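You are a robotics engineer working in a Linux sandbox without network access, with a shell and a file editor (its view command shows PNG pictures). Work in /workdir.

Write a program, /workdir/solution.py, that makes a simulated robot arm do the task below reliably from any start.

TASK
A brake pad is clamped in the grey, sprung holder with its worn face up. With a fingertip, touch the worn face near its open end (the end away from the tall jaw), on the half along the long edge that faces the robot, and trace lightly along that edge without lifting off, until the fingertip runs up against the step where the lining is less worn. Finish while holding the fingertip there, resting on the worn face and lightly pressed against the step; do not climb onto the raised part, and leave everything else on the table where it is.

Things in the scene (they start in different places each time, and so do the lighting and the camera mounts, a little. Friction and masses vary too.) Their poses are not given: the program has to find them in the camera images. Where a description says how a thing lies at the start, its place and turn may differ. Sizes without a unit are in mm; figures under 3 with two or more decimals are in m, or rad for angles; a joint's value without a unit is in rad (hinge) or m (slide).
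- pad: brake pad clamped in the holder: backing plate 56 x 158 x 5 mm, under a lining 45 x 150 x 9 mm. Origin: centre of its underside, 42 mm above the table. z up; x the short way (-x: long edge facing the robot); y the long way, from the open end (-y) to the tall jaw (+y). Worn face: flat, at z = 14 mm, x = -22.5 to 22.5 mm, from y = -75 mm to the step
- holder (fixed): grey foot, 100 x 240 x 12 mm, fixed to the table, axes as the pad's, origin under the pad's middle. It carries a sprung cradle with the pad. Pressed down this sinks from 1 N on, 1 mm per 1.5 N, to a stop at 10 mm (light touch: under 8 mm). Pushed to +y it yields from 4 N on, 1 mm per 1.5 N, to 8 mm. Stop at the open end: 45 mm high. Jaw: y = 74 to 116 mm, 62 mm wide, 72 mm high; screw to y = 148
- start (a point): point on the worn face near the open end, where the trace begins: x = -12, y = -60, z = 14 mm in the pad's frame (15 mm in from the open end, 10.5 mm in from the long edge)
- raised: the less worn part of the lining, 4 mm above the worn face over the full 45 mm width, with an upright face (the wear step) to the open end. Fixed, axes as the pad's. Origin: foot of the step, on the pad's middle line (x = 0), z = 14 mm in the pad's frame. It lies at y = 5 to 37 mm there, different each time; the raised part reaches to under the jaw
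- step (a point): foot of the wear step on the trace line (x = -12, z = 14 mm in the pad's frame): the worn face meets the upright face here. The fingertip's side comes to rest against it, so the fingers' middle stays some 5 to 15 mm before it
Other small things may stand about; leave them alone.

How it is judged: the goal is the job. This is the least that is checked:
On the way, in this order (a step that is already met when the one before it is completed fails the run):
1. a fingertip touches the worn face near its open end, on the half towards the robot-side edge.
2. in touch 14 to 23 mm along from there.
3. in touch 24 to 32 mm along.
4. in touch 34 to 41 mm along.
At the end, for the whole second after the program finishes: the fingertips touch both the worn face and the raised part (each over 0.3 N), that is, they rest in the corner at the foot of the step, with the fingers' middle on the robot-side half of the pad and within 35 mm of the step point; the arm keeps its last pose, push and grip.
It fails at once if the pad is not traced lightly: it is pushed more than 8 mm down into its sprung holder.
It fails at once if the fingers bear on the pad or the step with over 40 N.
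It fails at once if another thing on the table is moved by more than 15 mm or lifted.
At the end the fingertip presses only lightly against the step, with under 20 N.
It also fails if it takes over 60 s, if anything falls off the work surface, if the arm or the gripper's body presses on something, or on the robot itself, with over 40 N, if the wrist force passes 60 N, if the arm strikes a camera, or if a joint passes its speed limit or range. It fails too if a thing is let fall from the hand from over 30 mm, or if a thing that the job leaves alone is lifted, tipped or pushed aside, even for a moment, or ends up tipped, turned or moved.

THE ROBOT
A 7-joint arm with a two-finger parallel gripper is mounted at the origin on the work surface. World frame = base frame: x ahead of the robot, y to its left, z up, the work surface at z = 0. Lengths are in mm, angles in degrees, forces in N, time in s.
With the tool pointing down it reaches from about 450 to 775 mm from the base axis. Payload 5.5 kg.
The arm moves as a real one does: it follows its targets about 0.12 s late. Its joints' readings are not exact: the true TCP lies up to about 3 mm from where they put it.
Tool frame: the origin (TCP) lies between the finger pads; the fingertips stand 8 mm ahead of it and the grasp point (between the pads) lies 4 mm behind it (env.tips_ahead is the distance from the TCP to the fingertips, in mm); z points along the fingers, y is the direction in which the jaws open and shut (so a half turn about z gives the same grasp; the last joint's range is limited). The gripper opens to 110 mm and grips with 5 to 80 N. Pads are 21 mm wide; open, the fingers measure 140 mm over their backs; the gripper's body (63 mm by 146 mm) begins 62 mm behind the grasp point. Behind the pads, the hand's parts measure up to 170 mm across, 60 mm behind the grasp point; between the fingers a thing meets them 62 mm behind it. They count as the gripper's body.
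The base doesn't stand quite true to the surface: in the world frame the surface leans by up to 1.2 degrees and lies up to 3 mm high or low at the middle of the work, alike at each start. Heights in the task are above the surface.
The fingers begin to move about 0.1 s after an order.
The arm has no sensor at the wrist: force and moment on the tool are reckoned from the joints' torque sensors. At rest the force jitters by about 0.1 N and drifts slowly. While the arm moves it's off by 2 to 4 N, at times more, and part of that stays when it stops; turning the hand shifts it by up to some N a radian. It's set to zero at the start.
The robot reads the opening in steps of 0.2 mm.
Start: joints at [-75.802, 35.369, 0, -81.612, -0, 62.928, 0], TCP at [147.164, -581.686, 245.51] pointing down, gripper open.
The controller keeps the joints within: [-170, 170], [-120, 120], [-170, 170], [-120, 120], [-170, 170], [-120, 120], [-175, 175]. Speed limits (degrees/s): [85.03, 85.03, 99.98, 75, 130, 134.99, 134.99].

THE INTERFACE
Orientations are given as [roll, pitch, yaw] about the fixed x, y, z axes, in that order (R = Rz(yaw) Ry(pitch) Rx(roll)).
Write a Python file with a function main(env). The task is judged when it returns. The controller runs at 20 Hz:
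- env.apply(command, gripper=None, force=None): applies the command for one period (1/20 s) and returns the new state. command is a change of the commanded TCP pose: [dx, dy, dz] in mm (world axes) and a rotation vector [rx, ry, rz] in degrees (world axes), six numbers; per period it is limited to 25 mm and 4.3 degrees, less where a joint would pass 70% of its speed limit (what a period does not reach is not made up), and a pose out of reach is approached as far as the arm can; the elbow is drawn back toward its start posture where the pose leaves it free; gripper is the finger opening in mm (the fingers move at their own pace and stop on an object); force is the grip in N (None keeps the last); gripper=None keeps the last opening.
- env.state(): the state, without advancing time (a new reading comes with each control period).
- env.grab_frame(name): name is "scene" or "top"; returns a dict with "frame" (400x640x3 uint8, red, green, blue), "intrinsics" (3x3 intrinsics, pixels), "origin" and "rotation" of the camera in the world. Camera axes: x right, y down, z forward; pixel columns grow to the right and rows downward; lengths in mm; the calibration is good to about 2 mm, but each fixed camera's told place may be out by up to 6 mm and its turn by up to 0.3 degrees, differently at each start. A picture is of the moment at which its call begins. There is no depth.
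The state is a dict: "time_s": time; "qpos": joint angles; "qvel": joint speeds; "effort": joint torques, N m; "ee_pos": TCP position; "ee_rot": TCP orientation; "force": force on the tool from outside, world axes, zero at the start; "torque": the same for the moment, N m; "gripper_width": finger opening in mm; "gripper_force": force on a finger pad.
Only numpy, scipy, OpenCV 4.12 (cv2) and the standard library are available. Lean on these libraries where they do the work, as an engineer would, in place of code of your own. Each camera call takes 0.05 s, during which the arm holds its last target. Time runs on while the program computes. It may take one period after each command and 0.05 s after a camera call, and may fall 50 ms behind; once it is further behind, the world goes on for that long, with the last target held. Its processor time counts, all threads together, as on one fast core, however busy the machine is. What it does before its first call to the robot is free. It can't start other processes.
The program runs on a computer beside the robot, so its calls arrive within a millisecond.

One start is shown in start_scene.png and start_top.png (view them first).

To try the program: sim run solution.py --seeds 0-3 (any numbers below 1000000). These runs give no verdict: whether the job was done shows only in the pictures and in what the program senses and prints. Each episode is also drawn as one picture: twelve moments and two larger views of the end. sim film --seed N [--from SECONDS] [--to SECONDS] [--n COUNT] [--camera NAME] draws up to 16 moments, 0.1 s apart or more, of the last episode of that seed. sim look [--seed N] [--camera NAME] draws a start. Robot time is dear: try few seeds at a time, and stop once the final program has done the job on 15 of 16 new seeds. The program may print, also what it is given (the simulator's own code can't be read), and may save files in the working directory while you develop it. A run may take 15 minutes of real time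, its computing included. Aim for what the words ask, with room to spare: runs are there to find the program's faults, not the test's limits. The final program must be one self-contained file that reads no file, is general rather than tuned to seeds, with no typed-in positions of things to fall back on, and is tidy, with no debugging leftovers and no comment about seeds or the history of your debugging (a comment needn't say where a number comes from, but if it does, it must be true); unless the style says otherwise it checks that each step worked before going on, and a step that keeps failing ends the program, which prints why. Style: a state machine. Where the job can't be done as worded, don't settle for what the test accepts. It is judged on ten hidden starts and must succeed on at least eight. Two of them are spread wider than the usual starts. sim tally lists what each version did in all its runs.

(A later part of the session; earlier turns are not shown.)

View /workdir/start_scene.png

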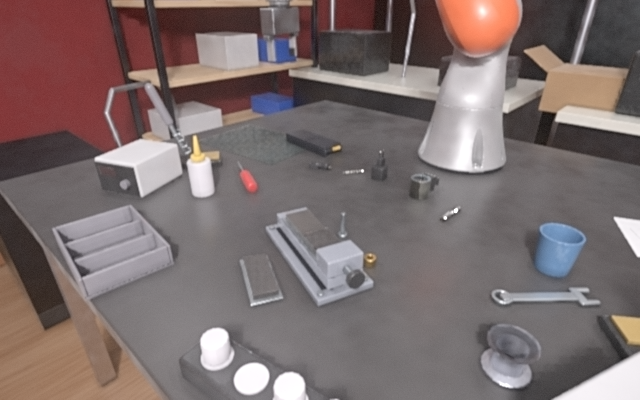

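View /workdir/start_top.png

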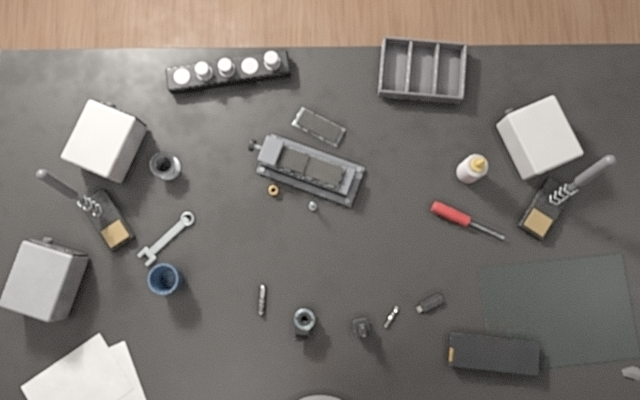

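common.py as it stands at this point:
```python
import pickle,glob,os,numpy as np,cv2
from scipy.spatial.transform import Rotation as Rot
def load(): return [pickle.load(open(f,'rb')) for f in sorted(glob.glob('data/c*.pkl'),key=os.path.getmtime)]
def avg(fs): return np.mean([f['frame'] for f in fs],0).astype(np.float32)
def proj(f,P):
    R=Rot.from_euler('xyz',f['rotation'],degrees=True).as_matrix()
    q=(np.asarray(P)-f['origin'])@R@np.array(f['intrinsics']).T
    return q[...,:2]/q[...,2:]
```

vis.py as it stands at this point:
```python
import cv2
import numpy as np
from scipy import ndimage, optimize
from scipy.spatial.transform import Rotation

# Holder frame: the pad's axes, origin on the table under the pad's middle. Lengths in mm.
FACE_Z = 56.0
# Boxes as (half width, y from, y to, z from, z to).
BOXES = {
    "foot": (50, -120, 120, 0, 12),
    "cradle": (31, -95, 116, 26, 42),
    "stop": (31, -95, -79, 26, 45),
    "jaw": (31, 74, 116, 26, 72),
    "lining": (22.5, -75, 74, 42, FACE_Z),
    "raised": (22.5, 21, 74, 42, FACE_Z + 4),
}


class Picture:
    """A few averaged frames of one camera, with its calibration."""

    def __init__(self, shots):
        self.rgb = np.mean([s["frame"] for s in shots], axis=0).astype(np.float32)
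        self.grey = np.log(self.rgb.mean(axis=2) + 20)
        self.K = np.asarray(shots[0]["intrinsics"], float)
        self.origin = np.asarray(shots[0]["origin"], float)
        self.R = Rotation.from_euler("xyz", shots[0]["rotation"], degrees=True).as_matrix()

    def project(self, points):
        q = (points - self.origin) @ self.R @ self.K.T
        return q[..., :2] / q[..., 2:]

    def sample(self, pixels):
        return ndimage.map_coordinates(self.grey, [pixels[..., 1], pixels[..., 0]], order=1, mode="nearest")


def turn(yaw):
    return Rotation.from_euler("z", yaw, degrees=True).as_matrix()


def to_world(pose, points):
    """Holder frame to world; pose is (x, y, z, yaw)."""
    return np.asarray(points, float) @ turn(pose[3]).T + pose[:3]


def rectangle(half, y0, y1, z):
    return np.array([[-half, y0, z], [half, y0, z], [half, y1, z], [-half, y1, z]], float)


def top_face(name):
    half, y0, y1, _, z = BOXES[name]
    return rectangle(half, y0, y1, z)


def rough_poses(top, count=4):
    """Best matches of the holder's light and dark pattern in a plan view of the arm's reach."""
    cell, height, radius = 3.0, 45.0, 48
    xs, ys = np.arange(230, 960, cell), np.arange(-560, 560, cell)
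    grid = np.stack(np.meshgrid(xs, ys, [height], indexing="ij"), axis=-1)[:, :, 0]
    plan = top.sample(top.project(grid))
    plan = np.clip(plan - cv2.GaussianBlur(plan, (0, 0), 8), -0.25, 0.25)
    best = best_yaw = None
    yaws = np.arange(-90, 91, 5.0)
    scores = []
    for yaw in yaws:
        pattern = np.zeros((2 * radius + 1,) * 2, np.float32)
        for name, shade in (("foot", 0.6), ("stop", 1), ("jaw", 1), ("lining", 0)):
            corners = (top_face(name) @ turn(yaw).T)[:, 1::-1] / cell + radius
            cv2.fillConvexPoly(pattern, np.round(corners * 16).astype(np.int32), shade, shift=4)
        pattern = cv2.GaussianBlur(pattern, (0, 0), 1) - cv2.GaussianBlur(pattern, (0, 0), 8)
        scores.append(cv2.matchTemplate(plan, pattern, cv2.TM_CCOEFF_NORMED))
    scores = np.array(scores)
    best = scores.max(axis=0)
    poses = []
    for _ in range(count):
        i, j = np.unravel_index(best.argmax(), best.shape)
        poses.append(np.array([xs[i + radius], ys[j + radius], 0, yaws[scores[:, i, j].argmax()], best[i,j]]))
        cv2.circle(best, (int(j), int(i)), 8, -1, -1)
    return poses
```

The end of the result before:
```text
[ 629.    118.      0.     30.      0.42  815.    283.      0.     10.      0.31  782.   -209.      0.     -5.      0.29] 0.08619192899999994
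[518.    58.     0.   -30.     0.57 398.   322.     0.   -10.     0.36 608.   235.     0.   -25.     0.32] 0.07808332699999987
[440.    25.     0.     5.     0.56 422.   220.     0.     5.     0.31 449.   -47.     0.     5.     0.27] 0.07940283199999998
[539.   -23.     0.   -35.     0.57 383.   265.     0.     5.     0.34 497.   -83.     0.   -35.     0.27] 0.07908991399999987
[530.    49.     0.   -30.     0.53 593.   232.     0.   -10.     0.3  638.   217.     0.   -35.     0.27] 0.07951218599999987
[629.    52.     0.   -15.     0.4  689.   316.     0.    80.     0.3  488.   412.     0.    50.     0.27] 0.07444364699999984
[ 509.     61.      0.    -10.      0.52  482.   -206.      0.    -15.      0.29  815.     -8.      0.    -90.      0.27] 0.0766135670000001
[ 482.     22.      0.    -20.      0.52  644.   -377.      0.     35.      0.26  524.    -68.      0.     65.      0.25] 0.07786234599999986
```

```bash
cd /workdir; sed -i 's/, best\[i,j\]\]/]/; /best = best_yaw = None/d' vis.py; cat >> vis.py <<'E'


def model_edges():
    """The holder's sharp edges, cut into short pieces: (pieces, points along each, 3)."""
    lines = []
    for name in ("foot", "jaw"):
        c = top_face(name)
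        lines += [(c[k], c[(k + 1) % 4]) for k in range(4)]
    c = top_face("stop")
    lines += [(c[3], c[0]), (c[0], c[1]), (c[1], c[2])]
    c = rectangle(22.5, -75, 5, FACE_Z)
    lines += [(c[3], c[0]), (c[0], c[1]), (c[1], c[2])]
    lines += [(p, p - [0, 0, 28]) for p in top_face("jaw")]
    pieces = []
    for a, b in lines:
        n = max(1, round(np.linalg.norm(b - a) / 25))
        pieces += list((a + np.linspace(0.04, 0.96, 8 * n)[:, None] * (b - a)).reshape(n, 8, 3))
    return np.array(pieces)


def visible_edges(picture, pose):
    """The edge pieces that the holder does not itself hide from the camera."""
    pieces = model_edges()
    ray = (picture.origin - pose[:3]) @ turn(pose[3]) - pieces + 1e-9
    hidden = np.zeros(pieces.shape[:2], bool)
    for half, y0, y1, z0, z1 in BOXES.values():
        t0 = (np.array([-half, y0, z0]) + 0.3 - pieces) / ray
        t1 = (np.array([half, y1, z1]) - 0.3 - pieces) / ray
        enter, leave = np.minimum(t0, t1).max(axis=-1), np.maximum(t0, t1).min(axis=-1)
        hidden |= leave > np.maximum(enter, 0)
    return pieces[hidden.mean(axis=1) < 0.3]


def edge_score(picture, pieces, pose, reach):
    """From 0 to 1: how well the edge pieces lie on brightness steps, taken over +-reach pixels."""
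    pixels = picture.project(to_world(pose, pieces))
    along = pixels[:, -1:] - pixels[:, :1]
    across = reach * along[..., ::-1] * [1, -1] / np.linalg.norm(along, axis=-1, keepdims=True)
    contrast = (picture.sample(pixels + across) - picture.sample(pixels - across)).mean(axis=1)
    return np.tanh(np.abs(contrast) / 0.35).mean()


def fit_edges(picture, pose, spread):
    """Refine x, y and yaw from starts up to spread mm around pose; returns (pose, score)."""
    pieces = visible_edges(picture, pose)

    def moved(v):
        return pose + [v[0], v[1], 0, v[2] / 2]

    def refine(v, reach, size):
        return optimize.minimize(
            lambda u: -edge_score(picture, pieces, moved(u), reach), v, method="Nelder-Mead",
            options={"initial_simplex": v + size * np.eye(4, 3), "xatol": size / 15, "fatol": 1e-3})

    starts = [np.array([x, y, 0.0]) for x in (-spread, 0, spread) for y in (-spread, 0, spread)]
    best = min((refine(refine(v, 2.0, 4.0).x, 1.0, 1.5) for v in starts), key=lambda r: r.fun)
    return moved(best.x), -best.fun
E
cat > t2.py <<'E'
from common import *
from vis import *
import time
np.set_printoptions(precision=2,suppress=True,linewidth=200)
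def tile(p,pose,w):
    c=p.project(to_world(pose,[0,10,30]));s=600/w
    M=np.array([[s,0,300-s*c[0]],[0,s,220-s*c[1]]])
    im=cv2.warpAffine(p.rgb[...,::-1]*1.3,M,(600,440),flags=cv2.INTER_CUBIC).clip(0,255).astype(np.uint8)
    for q in p.project(to_world(pose,visible_edges(p,pose))).reshape(-1,2): cv2.circle(im,tuple(np.round(M@[*q,1]).astype(int).tolist()),1,(0,0,255),-1)
    return im
if __name__=='__main__':
  T=[]
  for d in load():
    t=time.process_time();top=Picture(d['top']);sc=Picture(d['scene'])
    r=[fit_edges(top,p,4) for p in rough_poses(top,3)]
    a,sa=r[0];b,sb=fit_edges(sc,a,8)
    print(a,b-a,np.array([x[1] for x in r]),round(sb,2),round(time.process_time()-t,2))
    T.append(np.hstack([tile(top,a,150),tile(sc,b,200)]))
  cv2.imwrite('z.png',np.vstack([np.hstack(T[i:i+2]) for i in range(0,8,2)]))
E
python3 t2.py
```

View /workdir/z.png

```text
[635.68 121.63   0.    30.78] [21.97 -3.3   0.   -0.21] [0.66 0.31 0.23] 0.49 0.65
[519.53  55.8    0.   -27.82] [-0.17  2.76  0.   -0.05] [0.68 0.19 0.26] 0.68 0.5
[442.2   23.83   0.     5.43] [10.11 10.45  0.   -0.91] [0.66 0.19 0.51] 0.66 0.54
[539.55 -26.64   0.   -33.05] [-8.04 -3.29  0.   -0.2 ] [0.69 0.12 0.69] 0.6 0.64
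[530.71  48.98   0.   -28.73] [ 4.    1.56  0.   -0.02] [0.69 0.23 0.18] 0.66 0.52
[635.11  49.2    0.   -15.21] [3.61 0.21 0.   0.51] [0.66 0.26 0.21] 0.48 0.55
[510.53  58.27   0.    -7.96] [ 9.62  5.74  0.   -0.95] [0.65 0.1  0.11] 0.64 0.49
[483.1   22.77   0.   -18.4 ] [ 1.96  2.12  0.   -0.38] [0.69 0.14 0.23] 0.63 0.47
```

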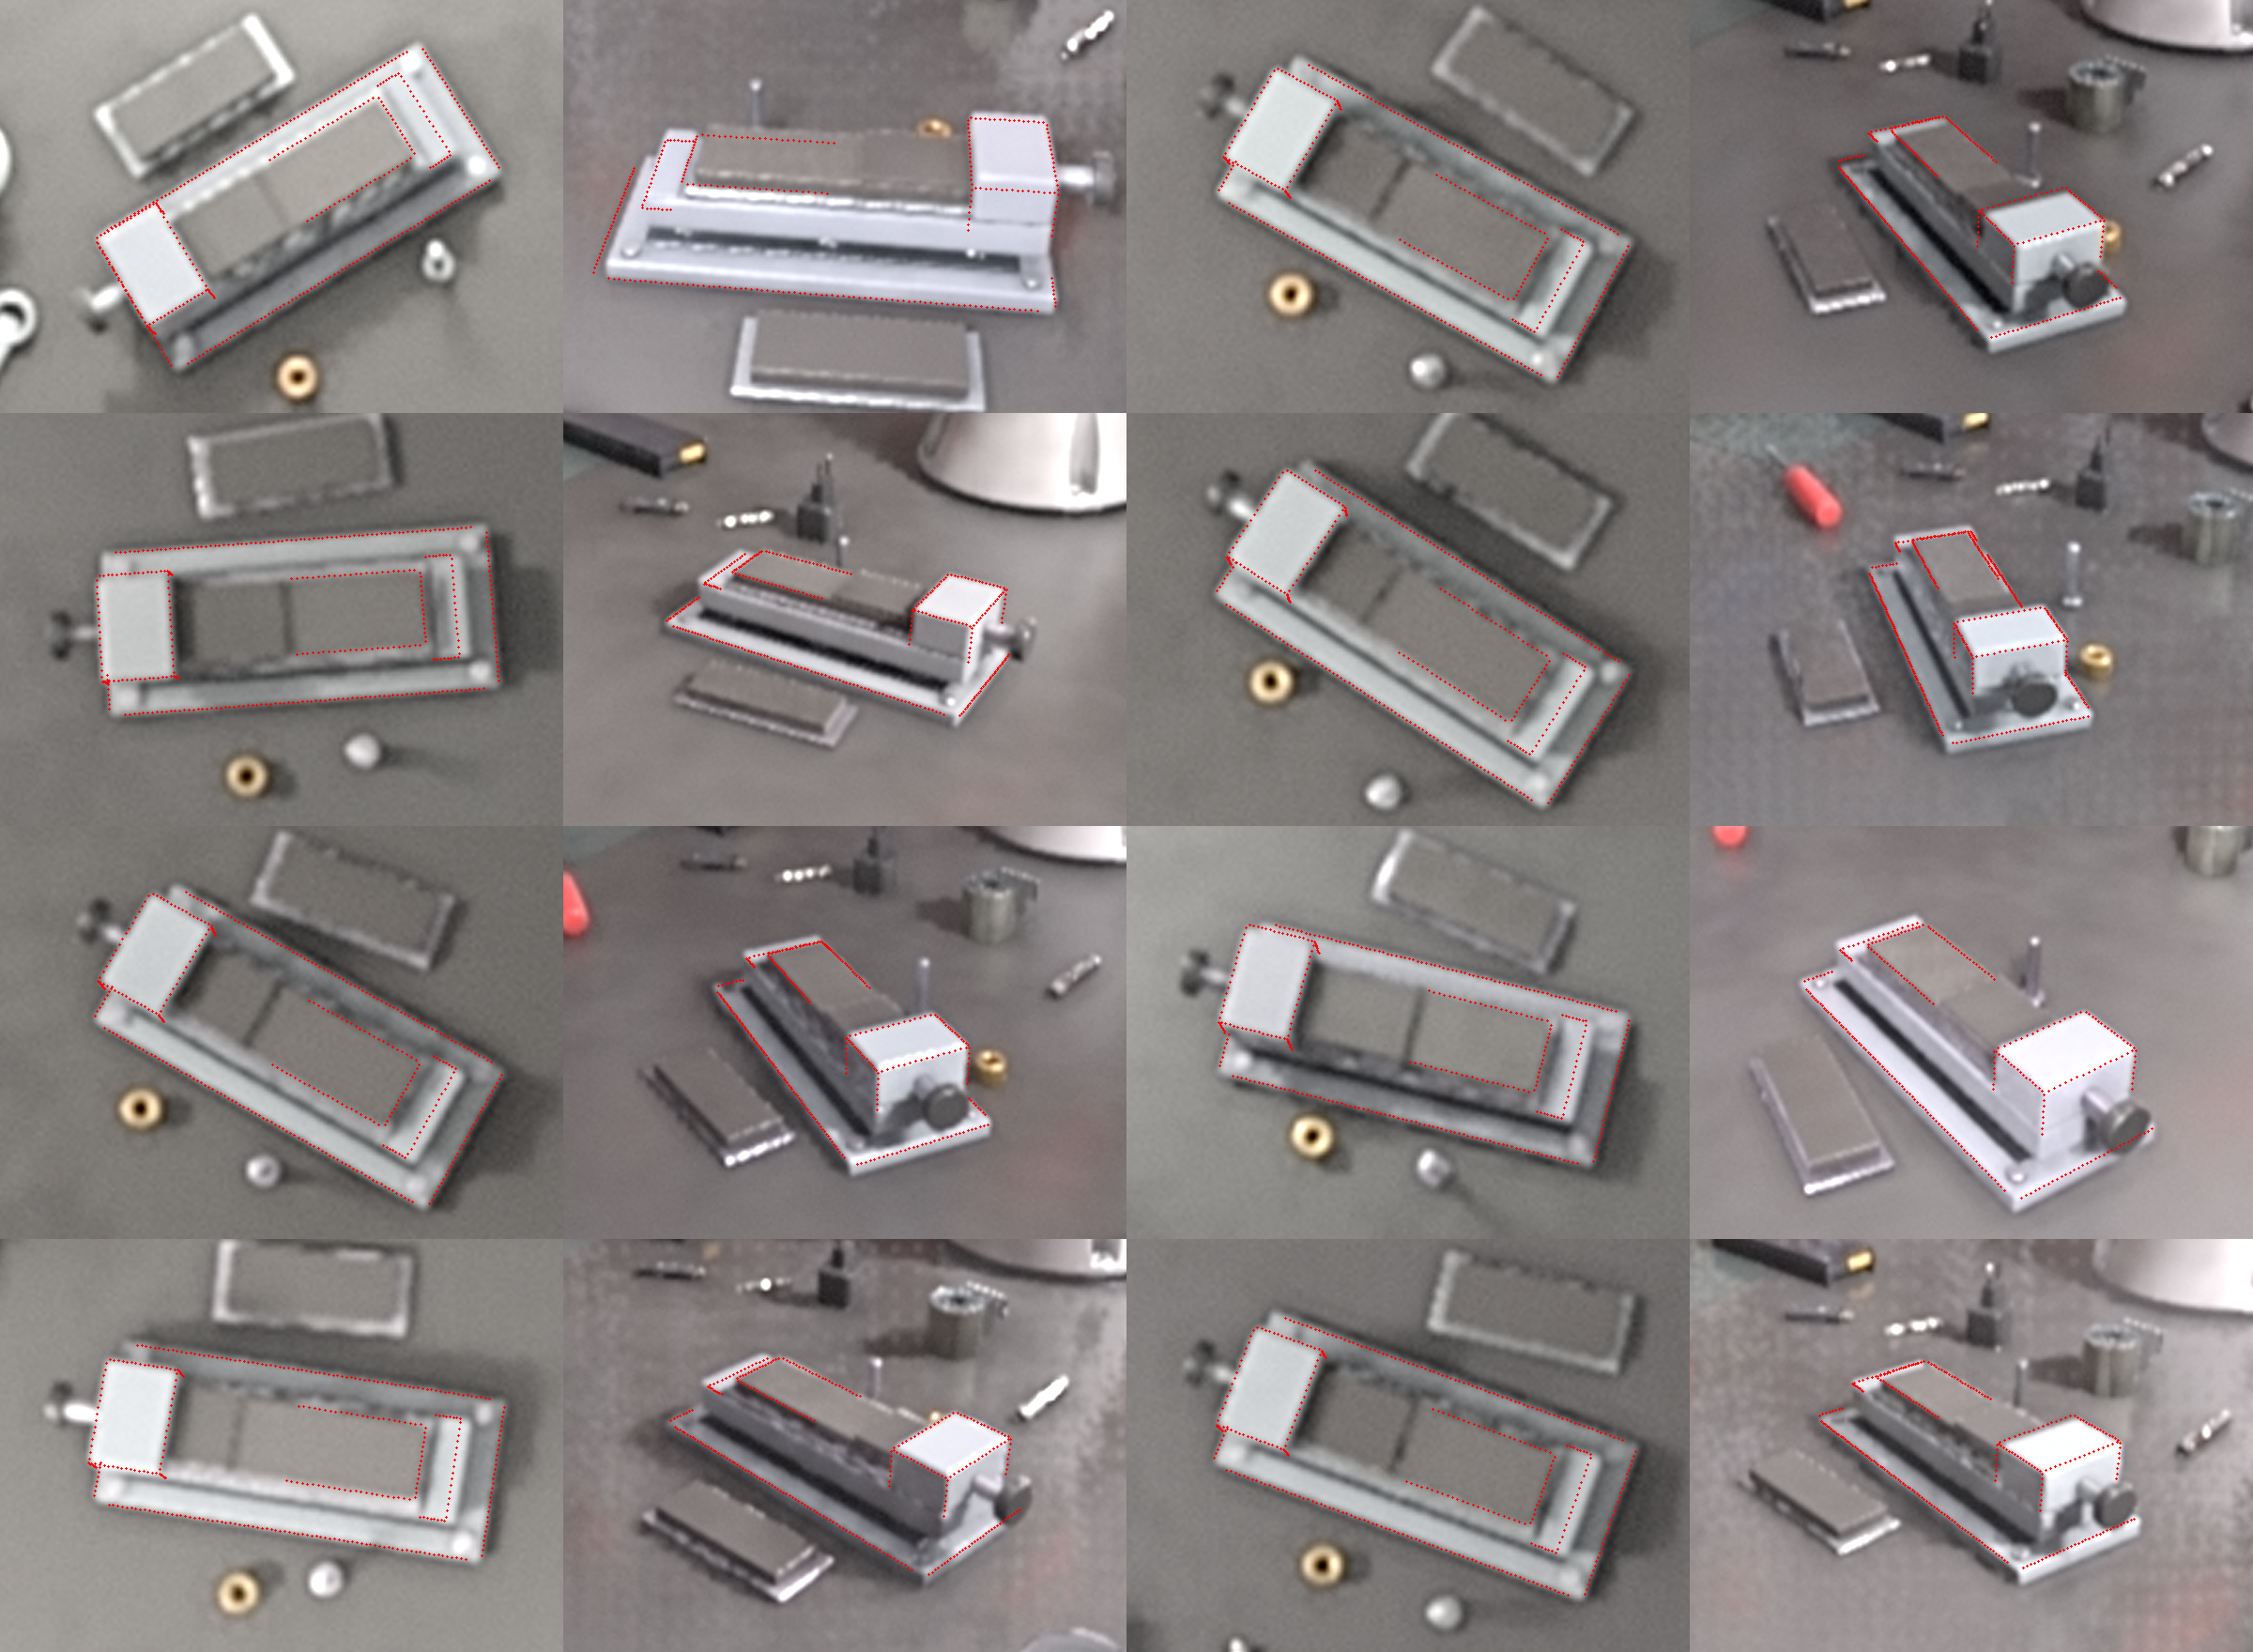

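```bash
cd /workdir; python3 - <<'E'
s=open('vis.py').read()
s=s.replace('''    for name in ("foot", "jaw"):
        c = top_face(name)
''','''    for c in (top_face("foot"), top_face("foot") * [1, 1, 0], top_face("jaw")):
''')
s=s.replace("-95","-97")
open('vis.py','w').write(s)
E
python3 t2.py
cat vis.py > exp.py; cat >> exp.py <<'E'
import pickle
def main(env):
    L=[];F={}
    def shot(tag):
        F[tag]={n:[env.grab_frame(n) for _ in range(3)] for n in ("top","scene")};F[tag]['s']=env.state();return F[tag]
    d=shot('start');top=Picture(d['top'])
    pose,_=fit_edges(top,rough_poses(top,1)[0],4)
    s=env.state();C={'p':s['ee_pos'].copy(),'R':Rotation.from_euler('xyz',s['ee_rot'],degrees=True)}
    def step(p,R,tag):
        s=env.apply(np.r_[p-C['p'],(R*C['R'].inv()).as_rotvec(degrees=True)],gripper=0,force=20);C['p']=p;C['R']=R
        L.append((tag,p,s));return s
    def move(p,R,T,tag,lin=False):
        p0,R0=C['p'],C['R'];rv=(R*R0.inv()).as_rotvec();n=int(T*20)
        for k in range(1,n+1):
            u=k/n
            if not lin:u=u*u*(3-2*u)
            step(p0+u*(p-p0),Rotation.from_rotvec(u*rv)*R0,tag)
    def wait(T,tag):move(C['p'],C['R'],T,tag)
    R=Rotation.from_euler('xyz',[180,0,180+pose[3]],degrees=True)
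    P=lambda y,h:to_world(pose,[-12,y,56+8+h])
    move(np.array([480,-350,245.]),Rotation.from_euler('xyz',[180,0,145],degrees=True),2,'go')
    move(P(-60,150),R,2.5,'go');move(P(-60,50),R,1,'go');wait(.5,'w');shot('h50')
    move(P(-60,15),R,1,'go');wait(.7,'w');shot('h15')
    f0=None
    for k in range(110):
        s=step(C['p']-[0,0,.2],R,'down')
        if k==25:f0=np.mean([l[2]['force'] for l in L[-10:]],0)
        if f0 is not None and s['force'][2]-f0[2]>5:break
    wait(1,'w2');shot('touch')
    ey=turn(pose[3])[:,1]
    for k in range(220):
        s=step(C['p']+.5*ey,R,'trace')
        if -(s['force']-f0)@ey>12 or s['force'][2]-f0[2]>11:break
    wait(1.5,'w3');shot('end')
    move(C['p']-8*ey,R,1,'back',True);move(C['p']+[0,0,12],R,2,'up',True);wait(.5,'w4')
    move(P(-60,12),R,1,'go');wait(.5,'w5');move(P(-20,12),R,4,'air',True);wait(.5,'w6')
    pickle.dump((pose,L,F),open('data/e%d.pkl'%pose[0],'wb'));print(pose)
E
sim run exp.py --seeds 0-1
```

```text
[636.15 121.7    0.    30.87] [11.39 -6.71  0.   -0.6 ] [0.69 0.31 0.37] 0.43 0.88
[519.06  54.85   0.   -27.82] [1.58 3.7  0.   0.23] [0.73 0.21 0.29] 0.61 0.88
[442.27  22.38   0.     5.61] [ 9.88 10.35  0.   -0.47] [0.69 0.22 0.54] 0.62 0.77
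[538.92 -27.61   0.   -33.1 ] [-12.45  -7.11   0.    -0.22] [0.74 0.17 0.73] 0.64 0.95
[530.27  47.85   0.   -28.75] [ 0.15 -2.27  0.    0.19] [0.75 0.23 0.24] 0.61 0.75
[635.33  48.54   0.   -15.21] [ 1.29 -1.73  0.    0.47] [0.71 0.23 0.24] 0.46 0.92
[510.43  57.4    0.    -8.02] [10.79  5.65  0.   -0.32] [0.7  0.09 0.1 ] 0.51 0.85
[482.75  21.07   0.   -18.56] [ 3.7   4.05  0.   -0.18] [0.73 0.11 0.29] 0.58 0.94
seed 0: ran (35.98 s, 0.23 s of it while the program computed)
  peaks (forces smoothed over 0.04 s; joint_speed as a share of its limit): {'wrist_N': 15.93, 'joint_speed': 0.29}
  printed:
    [538.91574834 -27.61113173   0.         -33.10314617]
seed 1: ran (32.61 s, 0.21 s of it while the program computed)
  peaks (forces smoothed over 0.04 s; joint_speed as a share of its limit): {'wrist_N': 13.01, 'joint_speed': 0.29}
  printed:
    [636.14578953 121.69593494   0.          30.86856289]
seed 0 drawn, picture: /workdir/pics/film_10_0.png
seed 1 drawn, picture: /workdir/pics/film_10_1.png
2 run
```

```bash
cd /workdir; cat > t3.py <<'E'
from common import *
from vis import *
np.set_printoptions(precision=2,suppress=True,linewidth=200,floatmode='fixed')
rows=[]
for f in sorted(glob.glob('data/e*.pkl')):
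    pose,L,F=pickle.load(open(f,'rb'));R=turn(pose[3]);print(f)
    for i,(tag,p,s) in enumerate(L):
        if i>135 and i%6==0: print(tag,'%.1f'%s['time_s'],(p-pose[:3])@R-[0,0,64],(s['ee_pos']-p)@R,s['force']@R)
    print(s)
    T=[]
    for tag,n in (('h50','scene'),('h15','scene'),('end','scene'),('h15','top')):
        p=Picture(F[tag][n]);tip=F[tag]['s']['ee_pos']-[0,0,8];c=p.project(tip);k=4.5
        M=np.array([[k,0,250-k*c[0]],[0,k,400-k*c[1]]])
        im=cv2.warpAffine(p.rgb[...,::-1]*1.3,M,(500,650),flags=cv2.INTER_CUBIC).clip(0,255).astype(np.uint8);cv2.circle(im,(250,400),2,(0,0,255),-1);T.append(im)
    rows.append(np.hstack(T))
cv2.imwrite('z.png',np.vstack(rows))
E
python3 t3.py
```

View /workdir/z.png

View /workdir/pics/film_10_1.png

```text
data/e538.pkl
go 7.8 [-12.00 -60.00  15.25] [-0.03 -0.01  2.31] [-4.35 -1.81 -1.04]
w 8.1 [-12.00 -60.00  15.00] [-0.00 -0.01  0.02] [-3.75 -2.39 -0.04]
w 8.4 [-12.00 -60.00  15.00] [0.00 0.00 0.01] [-3.78 -2.49 -0.23]
down 9.0 [-12.00 -60.00  14.40] [0.01 0.00 0.39] [-3.58 -3.19  0.14]
down 9.3 [-12.00 -60.00  13.20] [0.00 0.01 0.43] [-4.40 -3.48  0.98]
down 9.6 [-12.00 -60.00  12.00] [0.00 0.00 0.43] [-4.15 -3.74  0.11]
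down 9.9 [-12.00 -60.00  10.80] [ 0.01 -0.00  0.43] [-3.63 -4.34  0.58]
down 10.2 [-12.00 -60.00   9.60] [0.00 0.00 0.43] [-3.52 -4.17  0.96]
down 10.5 [-12.00 -60.00   8.40] [ 0.00 -0.00  0.43] [-3.76 -3.82  0.65]
down 10.8 [-12.00 -60.00   7.20] [0.01 0.00 0.44] [-4.20 -3.79  1.15]
down 11.1 [-12.00 -60.00   6.00] [0.00 0.00 0.43] [-4.57 -3.77  0.37]
down 11.4 [-12.00 -60.00   4.80] [ 0.00 -0.00  0.43] [-5.01 -4.63 -0.36]
down 11.7 [-12.00 -60.00   3.60] [ 0.00 -0.00  0.43] [-4.89 -4.27 -0.34]
down 12.0 [-12.00 -60.00   2.40] [-0.00 -0.00  0.43] [-3.86 -3.53 -0.67]
down 12.3 [-12.00 -60.00   1.20] [-0.00  0.00  0.43] [-4.61 -3.50 -0.70]
down 12.6 [-12.00 -60.00  -0.00] [ 0.00 -0.00  0.43] [-4.42 -2.93 -0.01]
down 12.9 [-12.00 -60.00  -1.20] [-0.01 -0.00  0.43] [-4.23 -2.68 -0.10]
down 13.2 [-12.00 -60.00  -2.40] [0.02 0.00 0.46] [-4.27 -3.09  2.07]
down 13.5 [-12.00 -60.00  -3.60] [0.04 0.01 0.49] [-5.52 -4.38  3.73]
down 13.8 [-12.00 -60.00  -4.80] [0.05 0.02 0.52] [-5.11 -4.31  5.14]
w2 14.1 [-12.00 -60.00  -5.20] [0.07 0.01 0.14] [-6.07 -4.30  6.50]
w2 14.4 [-12.00 -60.00  -5.20] [0.08 0.02 0.13] [-6.28 -4.34  6.79]
w2 14.7 [-12.00 -60.00  -5.20] [0.07 0.01 0.12] [-6.20 -4.37  6.61]
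trace 15.3 [-12.00 -59.00  -5.20] [ 0.05 -0.90  0.12] [-5.87 -8.16  6.79]
trace 15.6 [-12.00 -56.00  -5.20] [ 0.06 -1.45  0.08] [ -4.70 -11.16   6.08]
trace 15.9 [-12.00 -53.00  -5.20] [ 0.08 -1.44  0.08] [-5.15 -9.90  5.83]
trace 16.2 [-12.00 -50.00  -5.20] [ 0.08 -1.43  0.09] [-5.23 -9.68  5.64]
trace 16.5 [-12.00 -47.00  -5.20] [ 0.08 -1.44  0.09] [-4.96 -9.58  5.86]
trace 16.8 [-12.00 -44.00  -5.20] [ 0.08 -1.45  0.09] [-5.15 -9.88  5.16]
trace 17.1 [-12.00 -41.00  -5.20] [ 0.09 -1.45  0.09] [-4.54 -9.85  6.54]
trace 17.4 [-12.00 -38.00  -5.20] [ 0.08 -1.45  0.08] [ -3.96 -11.19   5.79]
trace 17.7 [-12.00 -35.00  -5.20] [ 0.08 -1.46  0.09] [ -4.72 -12.53   4.25]
trace 18.0 [-12.00 -32.00  -5.20] [ 0.09 -1.46  0.09] [ -5.02 -11.03   5.80]
trace 18.3 [-12.00 -29.00  -5.20] [ 0.09 -1.46  0.09] [ -4.50 -10.76   5.57]
trace 18.6 [-12.00 -26.00  -5.20] [ 0.08 -1.46  0.09] [ -3.72 -10.98   7.26]
trace 18.9 [-12.00 -23.00  -5.20] [ 0.09 -1.47  0.08] [ -4.07 -11.21   5.82]
trace 19.2 [-12.00 -20.00  -5.20] [ 0.09 -1.47  0.09] [ -4.32 -10.24   5.91]
trace 19.5 [-12.00 -17.00  -5.20] [ 0.09 -1.47  0.09] [ -4.52 -10.48   5.64]
trace 19.8 [-12.00 -14.00  -5.20] [ 0.08 -1.46  0.08] [-4.64 -9.92  7.09]
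trace 20.1 [-12.00 -11.00  -5.20] [ 0.10 -1.47  0.09] [-4.98 -9.29  7.17]
trace 20.4 [-12.00  -8.00  -5.20] [ 0.10 -1.47  0.09] [ -4.32 -11.17   6.44]
trace 20.7 [-12.00  -5.00  -5.20] [ 0.08 -1.48  0.09] [ -3.46 -10.10   5.82]
trace 21.0 [-12.00  -2.00  -5.20] [ 0.09 -1.48  0.09] [ -4.77 -10.41   6.34]
trace 21.3 [-12.00   1.00  -5.20] [ 0.10 -1.49  0.09] [ -4.97 -10.38   7.19]
trace 21.6 [-12.00   4.00  -5.20] [ 0.09 -1.49  0.09] [-4.83 -9.75  6.02]
trace 21.9 [-12.00   7.00  -5.20] [ 0.10 -1.48  0.09] [ -4.79 -10.28   6.36]
trace 22.2 [-12.00  10.00  -5.20] [ 0.10 -1.49  0.09] [ -4.95 -10.68   6.69]
trace 22.5 [-12.00  13.00  -5.20] [ 0.10 -1.49  0.10] [-4.78 -9.81  6.66]
trace 22.8 [-12.00  16.00  -5.20] [ 0.10 -1.49  0.10] [ -4.19 -10.35   5.81]
trace 23.1 [-12.00  19.00  -5.20] [ 0.10 -1.63  0.07] [ -3.40 -13.74   7.16]
trace 23.4 [-12.00  22.00  -5.20] [ 0.09 -1.94  0.02] [ -4.45 -16.88   6.69]
w3 23.7 [-12.00  22.00  -5.20] [ 0.10 -1.02 -0.00] [ -4.03 -18.35   7.17]
w3 24.0 [-12.00  22.00  -5.20] [ 0.13 -1.02  0.01] [ -3.91 -18.39   6.83]
w3 24.3 [-12.00  22.00  -5.20] [ 0.13 -1.01  0.01] [ -3.56 -18.28   6.60]
w3 24.6 [-12.00  22.00  -5.20] [ 0.13 -1.01  0.00] [ -3.53 -18.27   6.58]
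w3 24.9 [-12.00  22.00  -5.20] [ 0.13 -1.02  0.01] [ -3.67 -18.28   6.68]
back 25.5 [-12.00  19.60  -5.20] [ 0.15 -0.01  0.03] [ -3.36 -15.38   6.98]
back 25.8 [-12.00  17.20  -5.20] [0.16 0.22 0.07] [ -3.87 -12.22   8.17]
back 26.1 [-12.00  14.80  -5.20] [0.17 0.48 0.12] [-3.89 -8.64  8.40]
up 26.4 [-12.00  14.00  -4.00] [ 0.13 -0.04 -0.47] [-4.57 -5.77  6.03]
up 26.7 [-12.00  14.00  -2.20] [ 0.09 -0.04 -0.54] [-4.58 -6.27  2.63]
up 27.0 [-12.00  14.00  -0.40] [ 0.07 -0.07 -0.60] [-4.07 -5.94 -0.12]
up 27.3 [-12.00  14.00   1.40] [-0.03 -0.07 -0.66] [-3.86 -4.22 -2.07]
up 27.6 [-12.00  14.00   3.20] [-0.01 -0.01 -0.64] [-4.37 -3.31 -0.79]
up 27.9 [-12.00  14.00   5.00] [-0.00 -0.01 -0.64] [-5.09 -3.80 -1.12]
up 28.2 [-12.00  14.00   6.80] [-0.01 -0.01 -0.64] [-5.36 -3.91 -1.22]
w4 28.5 [-12.00  14.00   6.80] [ 0.00 -0.01 -0.00] [-4.95 -3.99 -0.97]
go 28.8 [-12.00  11.93   6.95] [ 0.01  1.86 -0.12] [-5.29 -2.84 -1.17]
go 29.1 [-12.00 -12.05   8.63] [ 0.00 10.28 -0.72] [-3.76 -2.44 -0.86]
go 29.4 [-12.00 -44.02  10.88] [ 0.06 10.86 -0.76] [-4.90 -3.14 -1.42]
go 29.7 [-12.00 -60.00  12.00] [ 0.04  2.93 -0.21] [-3.93 -3.56 -1.45]
w5 30.0 [-12.00 -60.00  12.00] [0.00 0.01 0.01] [-5.06 -1.90 -0.52]
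air 30.3 [-12.00 -59.00  12.00] [-0.02 -0.82  0.01] [-4.75 -2.27 -0.44]
air 30.6 [-12.00 -56.00  12.00] [-0.00 -1.07  0.00] [-3.75 -3.37 -0.55]
air 30.9 [-12.00 -53.00  12.00] [-0.01 -1.07 -0.00] [-4.07 -3.82  0.77]
air 31.2 [-12.00 -50.00  12.00] [-0.00 -1.06  0.01] [-3.84 -3.67  0.19]
air 31.5 [-12.00 -47.00  12.00] [ 0.00 -1.08  0.00] [-3.75 -3.92 -0.51]
air 31.8 [-12.00 -44.00  12.00] [ 0.00 -1.06  0.01] [-4.37 -4.23 -0.05]
air 32.1 [-12.00 -41.00  12.00] [-0.01 -1.07  0.00] [-3.72 -3.73  0.10]
air 32.4 [-12.00 -38.00  12.00] [-0.00 -1.08  0.00] [-4.85 -3.88  0.52]
air 32.7 [-12.00 -35.00  12.00] [-0.00 -1.08  0.00] [-4.09 -5.11 -0.01]
air 33.0 [-12.00 -32.00  12.00] [-0.00 -1.07  0.00] [-5.50 -5.22  1.14]
air 33.3 [-12.00 -29.00  12.00] [-0.01 -1.06  0.00] [-4.45 -4.07  0.22]
air 33.6 [-12.00 -26.00  12.00] [-0.00 -1.06  0.01] [-4.95 -3.77 -0.70]
air 33.9 [-12.00 -23.00  12.00] [-0.01 -1.07  0.00] [-4.57 -4.11  0.21]
air 34.2 [-12.00 -20.00  12.00] [-0.01 -1.07  0.00] [-4.63 -4.13  0.27]
w6 34.5 [-12.00 -20.00  12.00] [ 0.00 -0.01  0.01] [-4.06 -4.26 -0.26]
{'time_s': 34.675, 'qpos': array([  -4.16,   41.93,   -0.02, -101.44,    0.03,   36.63,   28.91]), 'qvel': array([-0.01,  0.05,  0.01, -0.08,  0.00, -0.01, -0.00]), 'effort': array([  1.29, -59.66,   0.59,  19.50,  -0.23,  -1.57,  -0.14]), 'ee_pos': array([517.94, -37.82,  76.01]), 'ee_rot': array([180.00,   0.00, 146.90]), 'force': array([-5.70, -1.33, -0.14]), 'torque': array([-0.22,  0.96, -0.12]), 'gripper_force': 0.0, 'gripper_width': 0.484}
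data/e636.pkl
go 7.8 [-12.00 -60.00  15.25] [-0.03  0.01  2.30] [5.65 6.35 1.39]
w 8.1 [-12.00 -60.00  15.00] [-0.01  0.01  0.01] [5.09 6.20 1.55]
w 8.4 [-12.00 -60.00  15.00] [-0.00  0.00  0.00] [5.27 5.84 1.42]
down 9.0 [-12.00 -60.00  14.40] [ 0.00 -0.01  0.39] [4.80 6.57 1.32]
down 9.3 [-12.00 -60.00  13.20] [-0.01  0.00  0.42] [4.89 6.33 1.64]
down 9.6 [-12.00 -60.00  12.00] [-0.00 -0.01  0.43] [5.10 6.44 1.52]
down 9.9 [-12.00 -60.00  10.80] [-0.00  0.00  0.42] [4.38 7.07 1.52]
down 10.2 [-12.00 -60.00   9.60] [-0.01 -0.01  0.43] [4.28 6.38 1.45]
down 10.5 [-12.00 -60.00   8.40] [ 0.00 -0.00  0.43] [4.94 6.58 1.37]
down 10.8 [-12.00 -60.00   7.20] [-0.00 -0.00  0.43] [4.99 6.34 0.78]
down 11.1 [-12.00 -60.00   6.00] [-0.00 -0.01  0.43] [6.04 6.64 0.70]
down 11.4 [-12.00 -60.00   4.80] [-0.00  0.01  0.43] [5.54 6.04 0.46]
down 11.7 [-12.00 -60.00   3.60] [-0.01 -0.00  0.43] [5.39 5.74 0.50]
down 12.0 [-12.00 -60.00   2.40] [-0.01  0.01  0.43] [4.89 5.63 0.27]
down 12.3 [-12.00 -60.00   1.20] [-0.00 -0.01  0.43] [4.71 5.84 0.46]
down 12.6 [-12.00 -60.00  -0.00] [ 0.03 -0.02  0.50] [4.00 6.24 3.72]
down 12.9 [-12.00 -60.00  -1.20] [ 0.04 -0.04  0.56] [3.32 7.50 5.66]
w2 13.2 [-12.00 -60.00  -2.00] [ 0.05 -0.06  0.28] [2.78 7.05 6.76]
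w2 13.5 [-12.00 -60.00  -2.00] [ 0.06 -0.05  0.20] [3.12 7.21 7.06]
w2 13.8 [-12.00 -60.00  -2.00] [ 0.06 -0.05  0.19] [2.82 7.32 7.20]
w2 14.1 [-12.00 -60.00  -2.00] [ 0.06 -0.05  0.20] [3.06 7.29 6.85]
trace 14.7 [-12.00 -57.00  -2.00] [ 0.06 -1.64  0.28] [3.32 1.42 6.13]
trace 15.0 [-12.00 -54.00  -2.00] [ 0.18 -1.64  0.32] [4.57 2.12 5.83]
trace 15.3 [-12.00 -51.00  -2.00] [ 0.18 -1.63  0.31] [4.57 1.02 4.54]
trace 15.6 [-12.00 -48.00  -2.00] [ 0.18 -1.62  0.31] [4.24 0.61 4.62]
trace 15.9 [-12.00 -45.00  -2.00] [ 0.17 -1.62  0.30] [3.35 2.23 4.27]
trace 16.2 [-12.00 -42.00  -2.00] [ 0.17 -1.61  0.30] [3.17 1.32 4.78]
trace 16.5 [-12.00 -39.00  -2.00] [ 0.17 -1.60  0.29] [3.62 1.41 5.17]
trace 16.8 [-12.00 -36.00  -2.00] [ 0.17 -1.60  0.28] [3.65 1.88 5.52]
trace 17.1 [-12.00 -33.00  -2.00] [ 0.17 -1.59  0.29] [3.62 1.69 5.63]
trace 17.4 [-12.00 -30.00  -2.00] [ 0.17 -1.59  0.28] [4.86 1.94 4.76]
trace 17.7 [-12.00 -27.00  -2.00] [ 0.16 -1.58  0.27] [4.35 2.35 4.51]
trace 18.0 [-12.00 -24.00  -2.00] [ 0.16 -1.57  0.27] [4.82 3.07 4.66]
trace 18.3 [-12.00 -21.00  -2.00] [ 0.16 -1.56  0.27] [4.56 1.09 5.22]
trace 18.6 [-12.00 -18.00  -2.00] [ 0.16 -1.55  0.26] [3.67 1.68 4.75]
trace 18.9 [-12.00 -15.00  -2.00] [ 0.16 -1.54  0.25] [4.45 0.82 4.74]
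trace 19.2 [-12.00 -12.00  -2.00] [ 0.16 -1.54  0.26] [3.85 0.66 4.59]
trace 19.5 [-12.00  -9.00  -2.00] [ 0.16 -1.53  0.25] [4.88 0.22 4.27]
trace 19.8 [-12.00  -6.00  -2.00] [ 0.16 -1.79  0.28] [ 3.63 -2.16  3.79]
w3 20.1 [-12.00  -3.50  -2.00] [ 0.15 -1.65  0.32] [ 3.31 -5.65  3.71]
w3 20.4 [-12.00  -3.50  -2.00] [ 0.16 -1.15  0.33] [ 3.53 -6.26  3.32]
w3 20.7 [-12.00  -3.50  -2.00] [ 0.15 -1.16  0.33] [ 3.57 -6.67  3.45]
w3 21.0 [-12.00  -3.50  -2.00] [ 0.15 -1.16  0.33] [ 3.64 -6.52  3.33]
w3 21.3 [-12.00  -3.50  -2.00] [ 0.14 -1.16  0.33] [ 3.64 -6.67  3.44]
back 21.9 [-12.00  -3.90  -2.00] [ 0.14 -0.78  0.33] [ 3.48 -6.19  3.64]
back 22.2 [-12.00  -6.30  -2.00] [ 0.10 -0.12  0.29] [ 3.33 -3.44  3.47]
back 22.5 [-12.00  -8.70  -2.00] [0.09 0.16 0.25] [ 3.31 -0.11  4.23]
back 22.8 [-12.00 -11.10  -2.00] [0.09 0.45 0.21] [4.27 6.95 4.79]
up 23.1 [-12.00 -11.50  -0.50] [ 0.09  0.31 -0.54] [ 4.71 12.11  4.08]
up 23.4 [-12.00 -11.50   1.30] [ 0.05  0.07 -0.60] [5.19 7.93 0.61]
up 23.7 [-12.00 -11.50   3.10] [-0.00 -0.00 -0.63] [5.38 7.48 0.03]
up 24.0 [-12.00 -11.50   4.90] [-0.01 -0.00 -0.64] [ 5.77  6.94 -0.83]
up 24.3 [-12.00 -11.50   6.70] [-0.00  0.01 -0.64] [ 4.70  7.57 -0.09]
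up 24.6 [-12.00 -11.50   8.50] [-0.00  0.01 -0.64] [ 5.03  7.66 -0.68]
w4 24.9 [-12.00 -11.50  10.00] [-0.00  0.00 -0.34] [ 4.69  7.00 -0.07]
w4 25.2 [-12.00 -11.50  10.00] [-0.01  0.00 -0.00] [ 5.26  7.13 -0.52]
go 25.5 [-12.00 -14.45  10.12] [ 0.01  2.34 -0.09] [ 5.18  7.60 -0.37]
go 25.8 [-12.00 -32.12  10.85] [ 0.03  7.22 -0.29] [ 5.65  7.57 -0.07]
go 26.1 [-12.00 -52.42  11.69] [ 0.00  6.64 -0.28] [ 4.93  5.76 -0.85]
w5 26.4 [-12.00 -60.00  12.00] [-0.04  0.85 -0.05] [ 5.74  6.99 -0.66]
w5 26.7 [-12.00 -60.00  12.00] [-0.00  0.01  0.01] [ 4.95  6.83 -0.63]
air 27.0 [-12.00 -58.50  12.00] [-0.01 -0.97  0.00] [ 4.62  6.90 -1.16]
air 27.3 [-12.00 -55.50  12.00] [-0.01 -1.06 -0.00] [ 4.42  5.91 -1.15]
air 27.6 [-12.00 -52.50  12.00] [-0.01 -1.06 -0.01] [ 4.42  6.45 -1.11]
air 27.9 [-12.00 -49.50  12.00] [-0.01 -1.07 -0.00] [5.24 6.80 0.14]
air 28.2 [-12.00 -46.50  12.00] [-0.01 -1.07 -0.00] [ 5.55  6.32 -0.29]
air 28.5 [-12.00 -43.50  12.00] [-0.01 -1.06  0.00] [ 4.94  5.19 -0.10]
air 28.8 [-12.00 -40.50  12.00] [-0.01 -1.06  0.00] [ 4.93  5.85 -1.26]
air 29.1 [-12.00 -37.50  12.00] [-0.00 -1.06  0.00] [ 6.08  6.57 -0.99]
air 29.4 [-12.00 -34.50  12.00] [-0.01 -1.06 -0.00] [ 5.01  6.70 -0.33]
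air 29.7 [-12.00 -31.50  12.00] [-0.01 -1.06  0.00] [5.48 6.33 0.21]
air 30.0 [-12.00 -28.50  12.00] [-0.00 -1.06  0.00] [ 5.00  6.43 -0.41]
air 30.3 [-12.00 -25.50  12.00] [-0.00 -1.07  0.00] [ 5.01  7.26 -0.38]
air 30.6 [-12.00 -22.50  12.00] [-0.00 -1.06  0.00] [ 5.93  7.66 -0.16]
w6 30.9 [-12.00 -20.00  12.00] [ 0.00 -0.58  0.00] [6.24 6.96 0.21]
w6 31.2 [-12.00 -20.00  12.00] [-0.01  0.00 -0.00] [ 5.77  6.62 -0.44]
{'time_s': 31.3083, 'qpos': array([  8.80,  53.57,  -0.02, -76.58,   0.02,  49.85, -22.09]), 'qvel': array([ 0.05, -0.02, -0.01, -0.03, -0.03, -0.01,  0.01]), 'effort': array([ -4.12, -70.48,  -4.31,  19.69,  -1.91,   0.52,  -0.70]), 'ee_pos': array([636.10,  98.37,  76.00]), 'ee_rot': array([-180.00,    0.00, -149.13]), 'force': array([ 1.43,  8.53, -0.29]), 'torque': array([ 0.23, -0.06, -0.66]), 'gripper_force': 0.0, 'gripper_width': 0.484}
```

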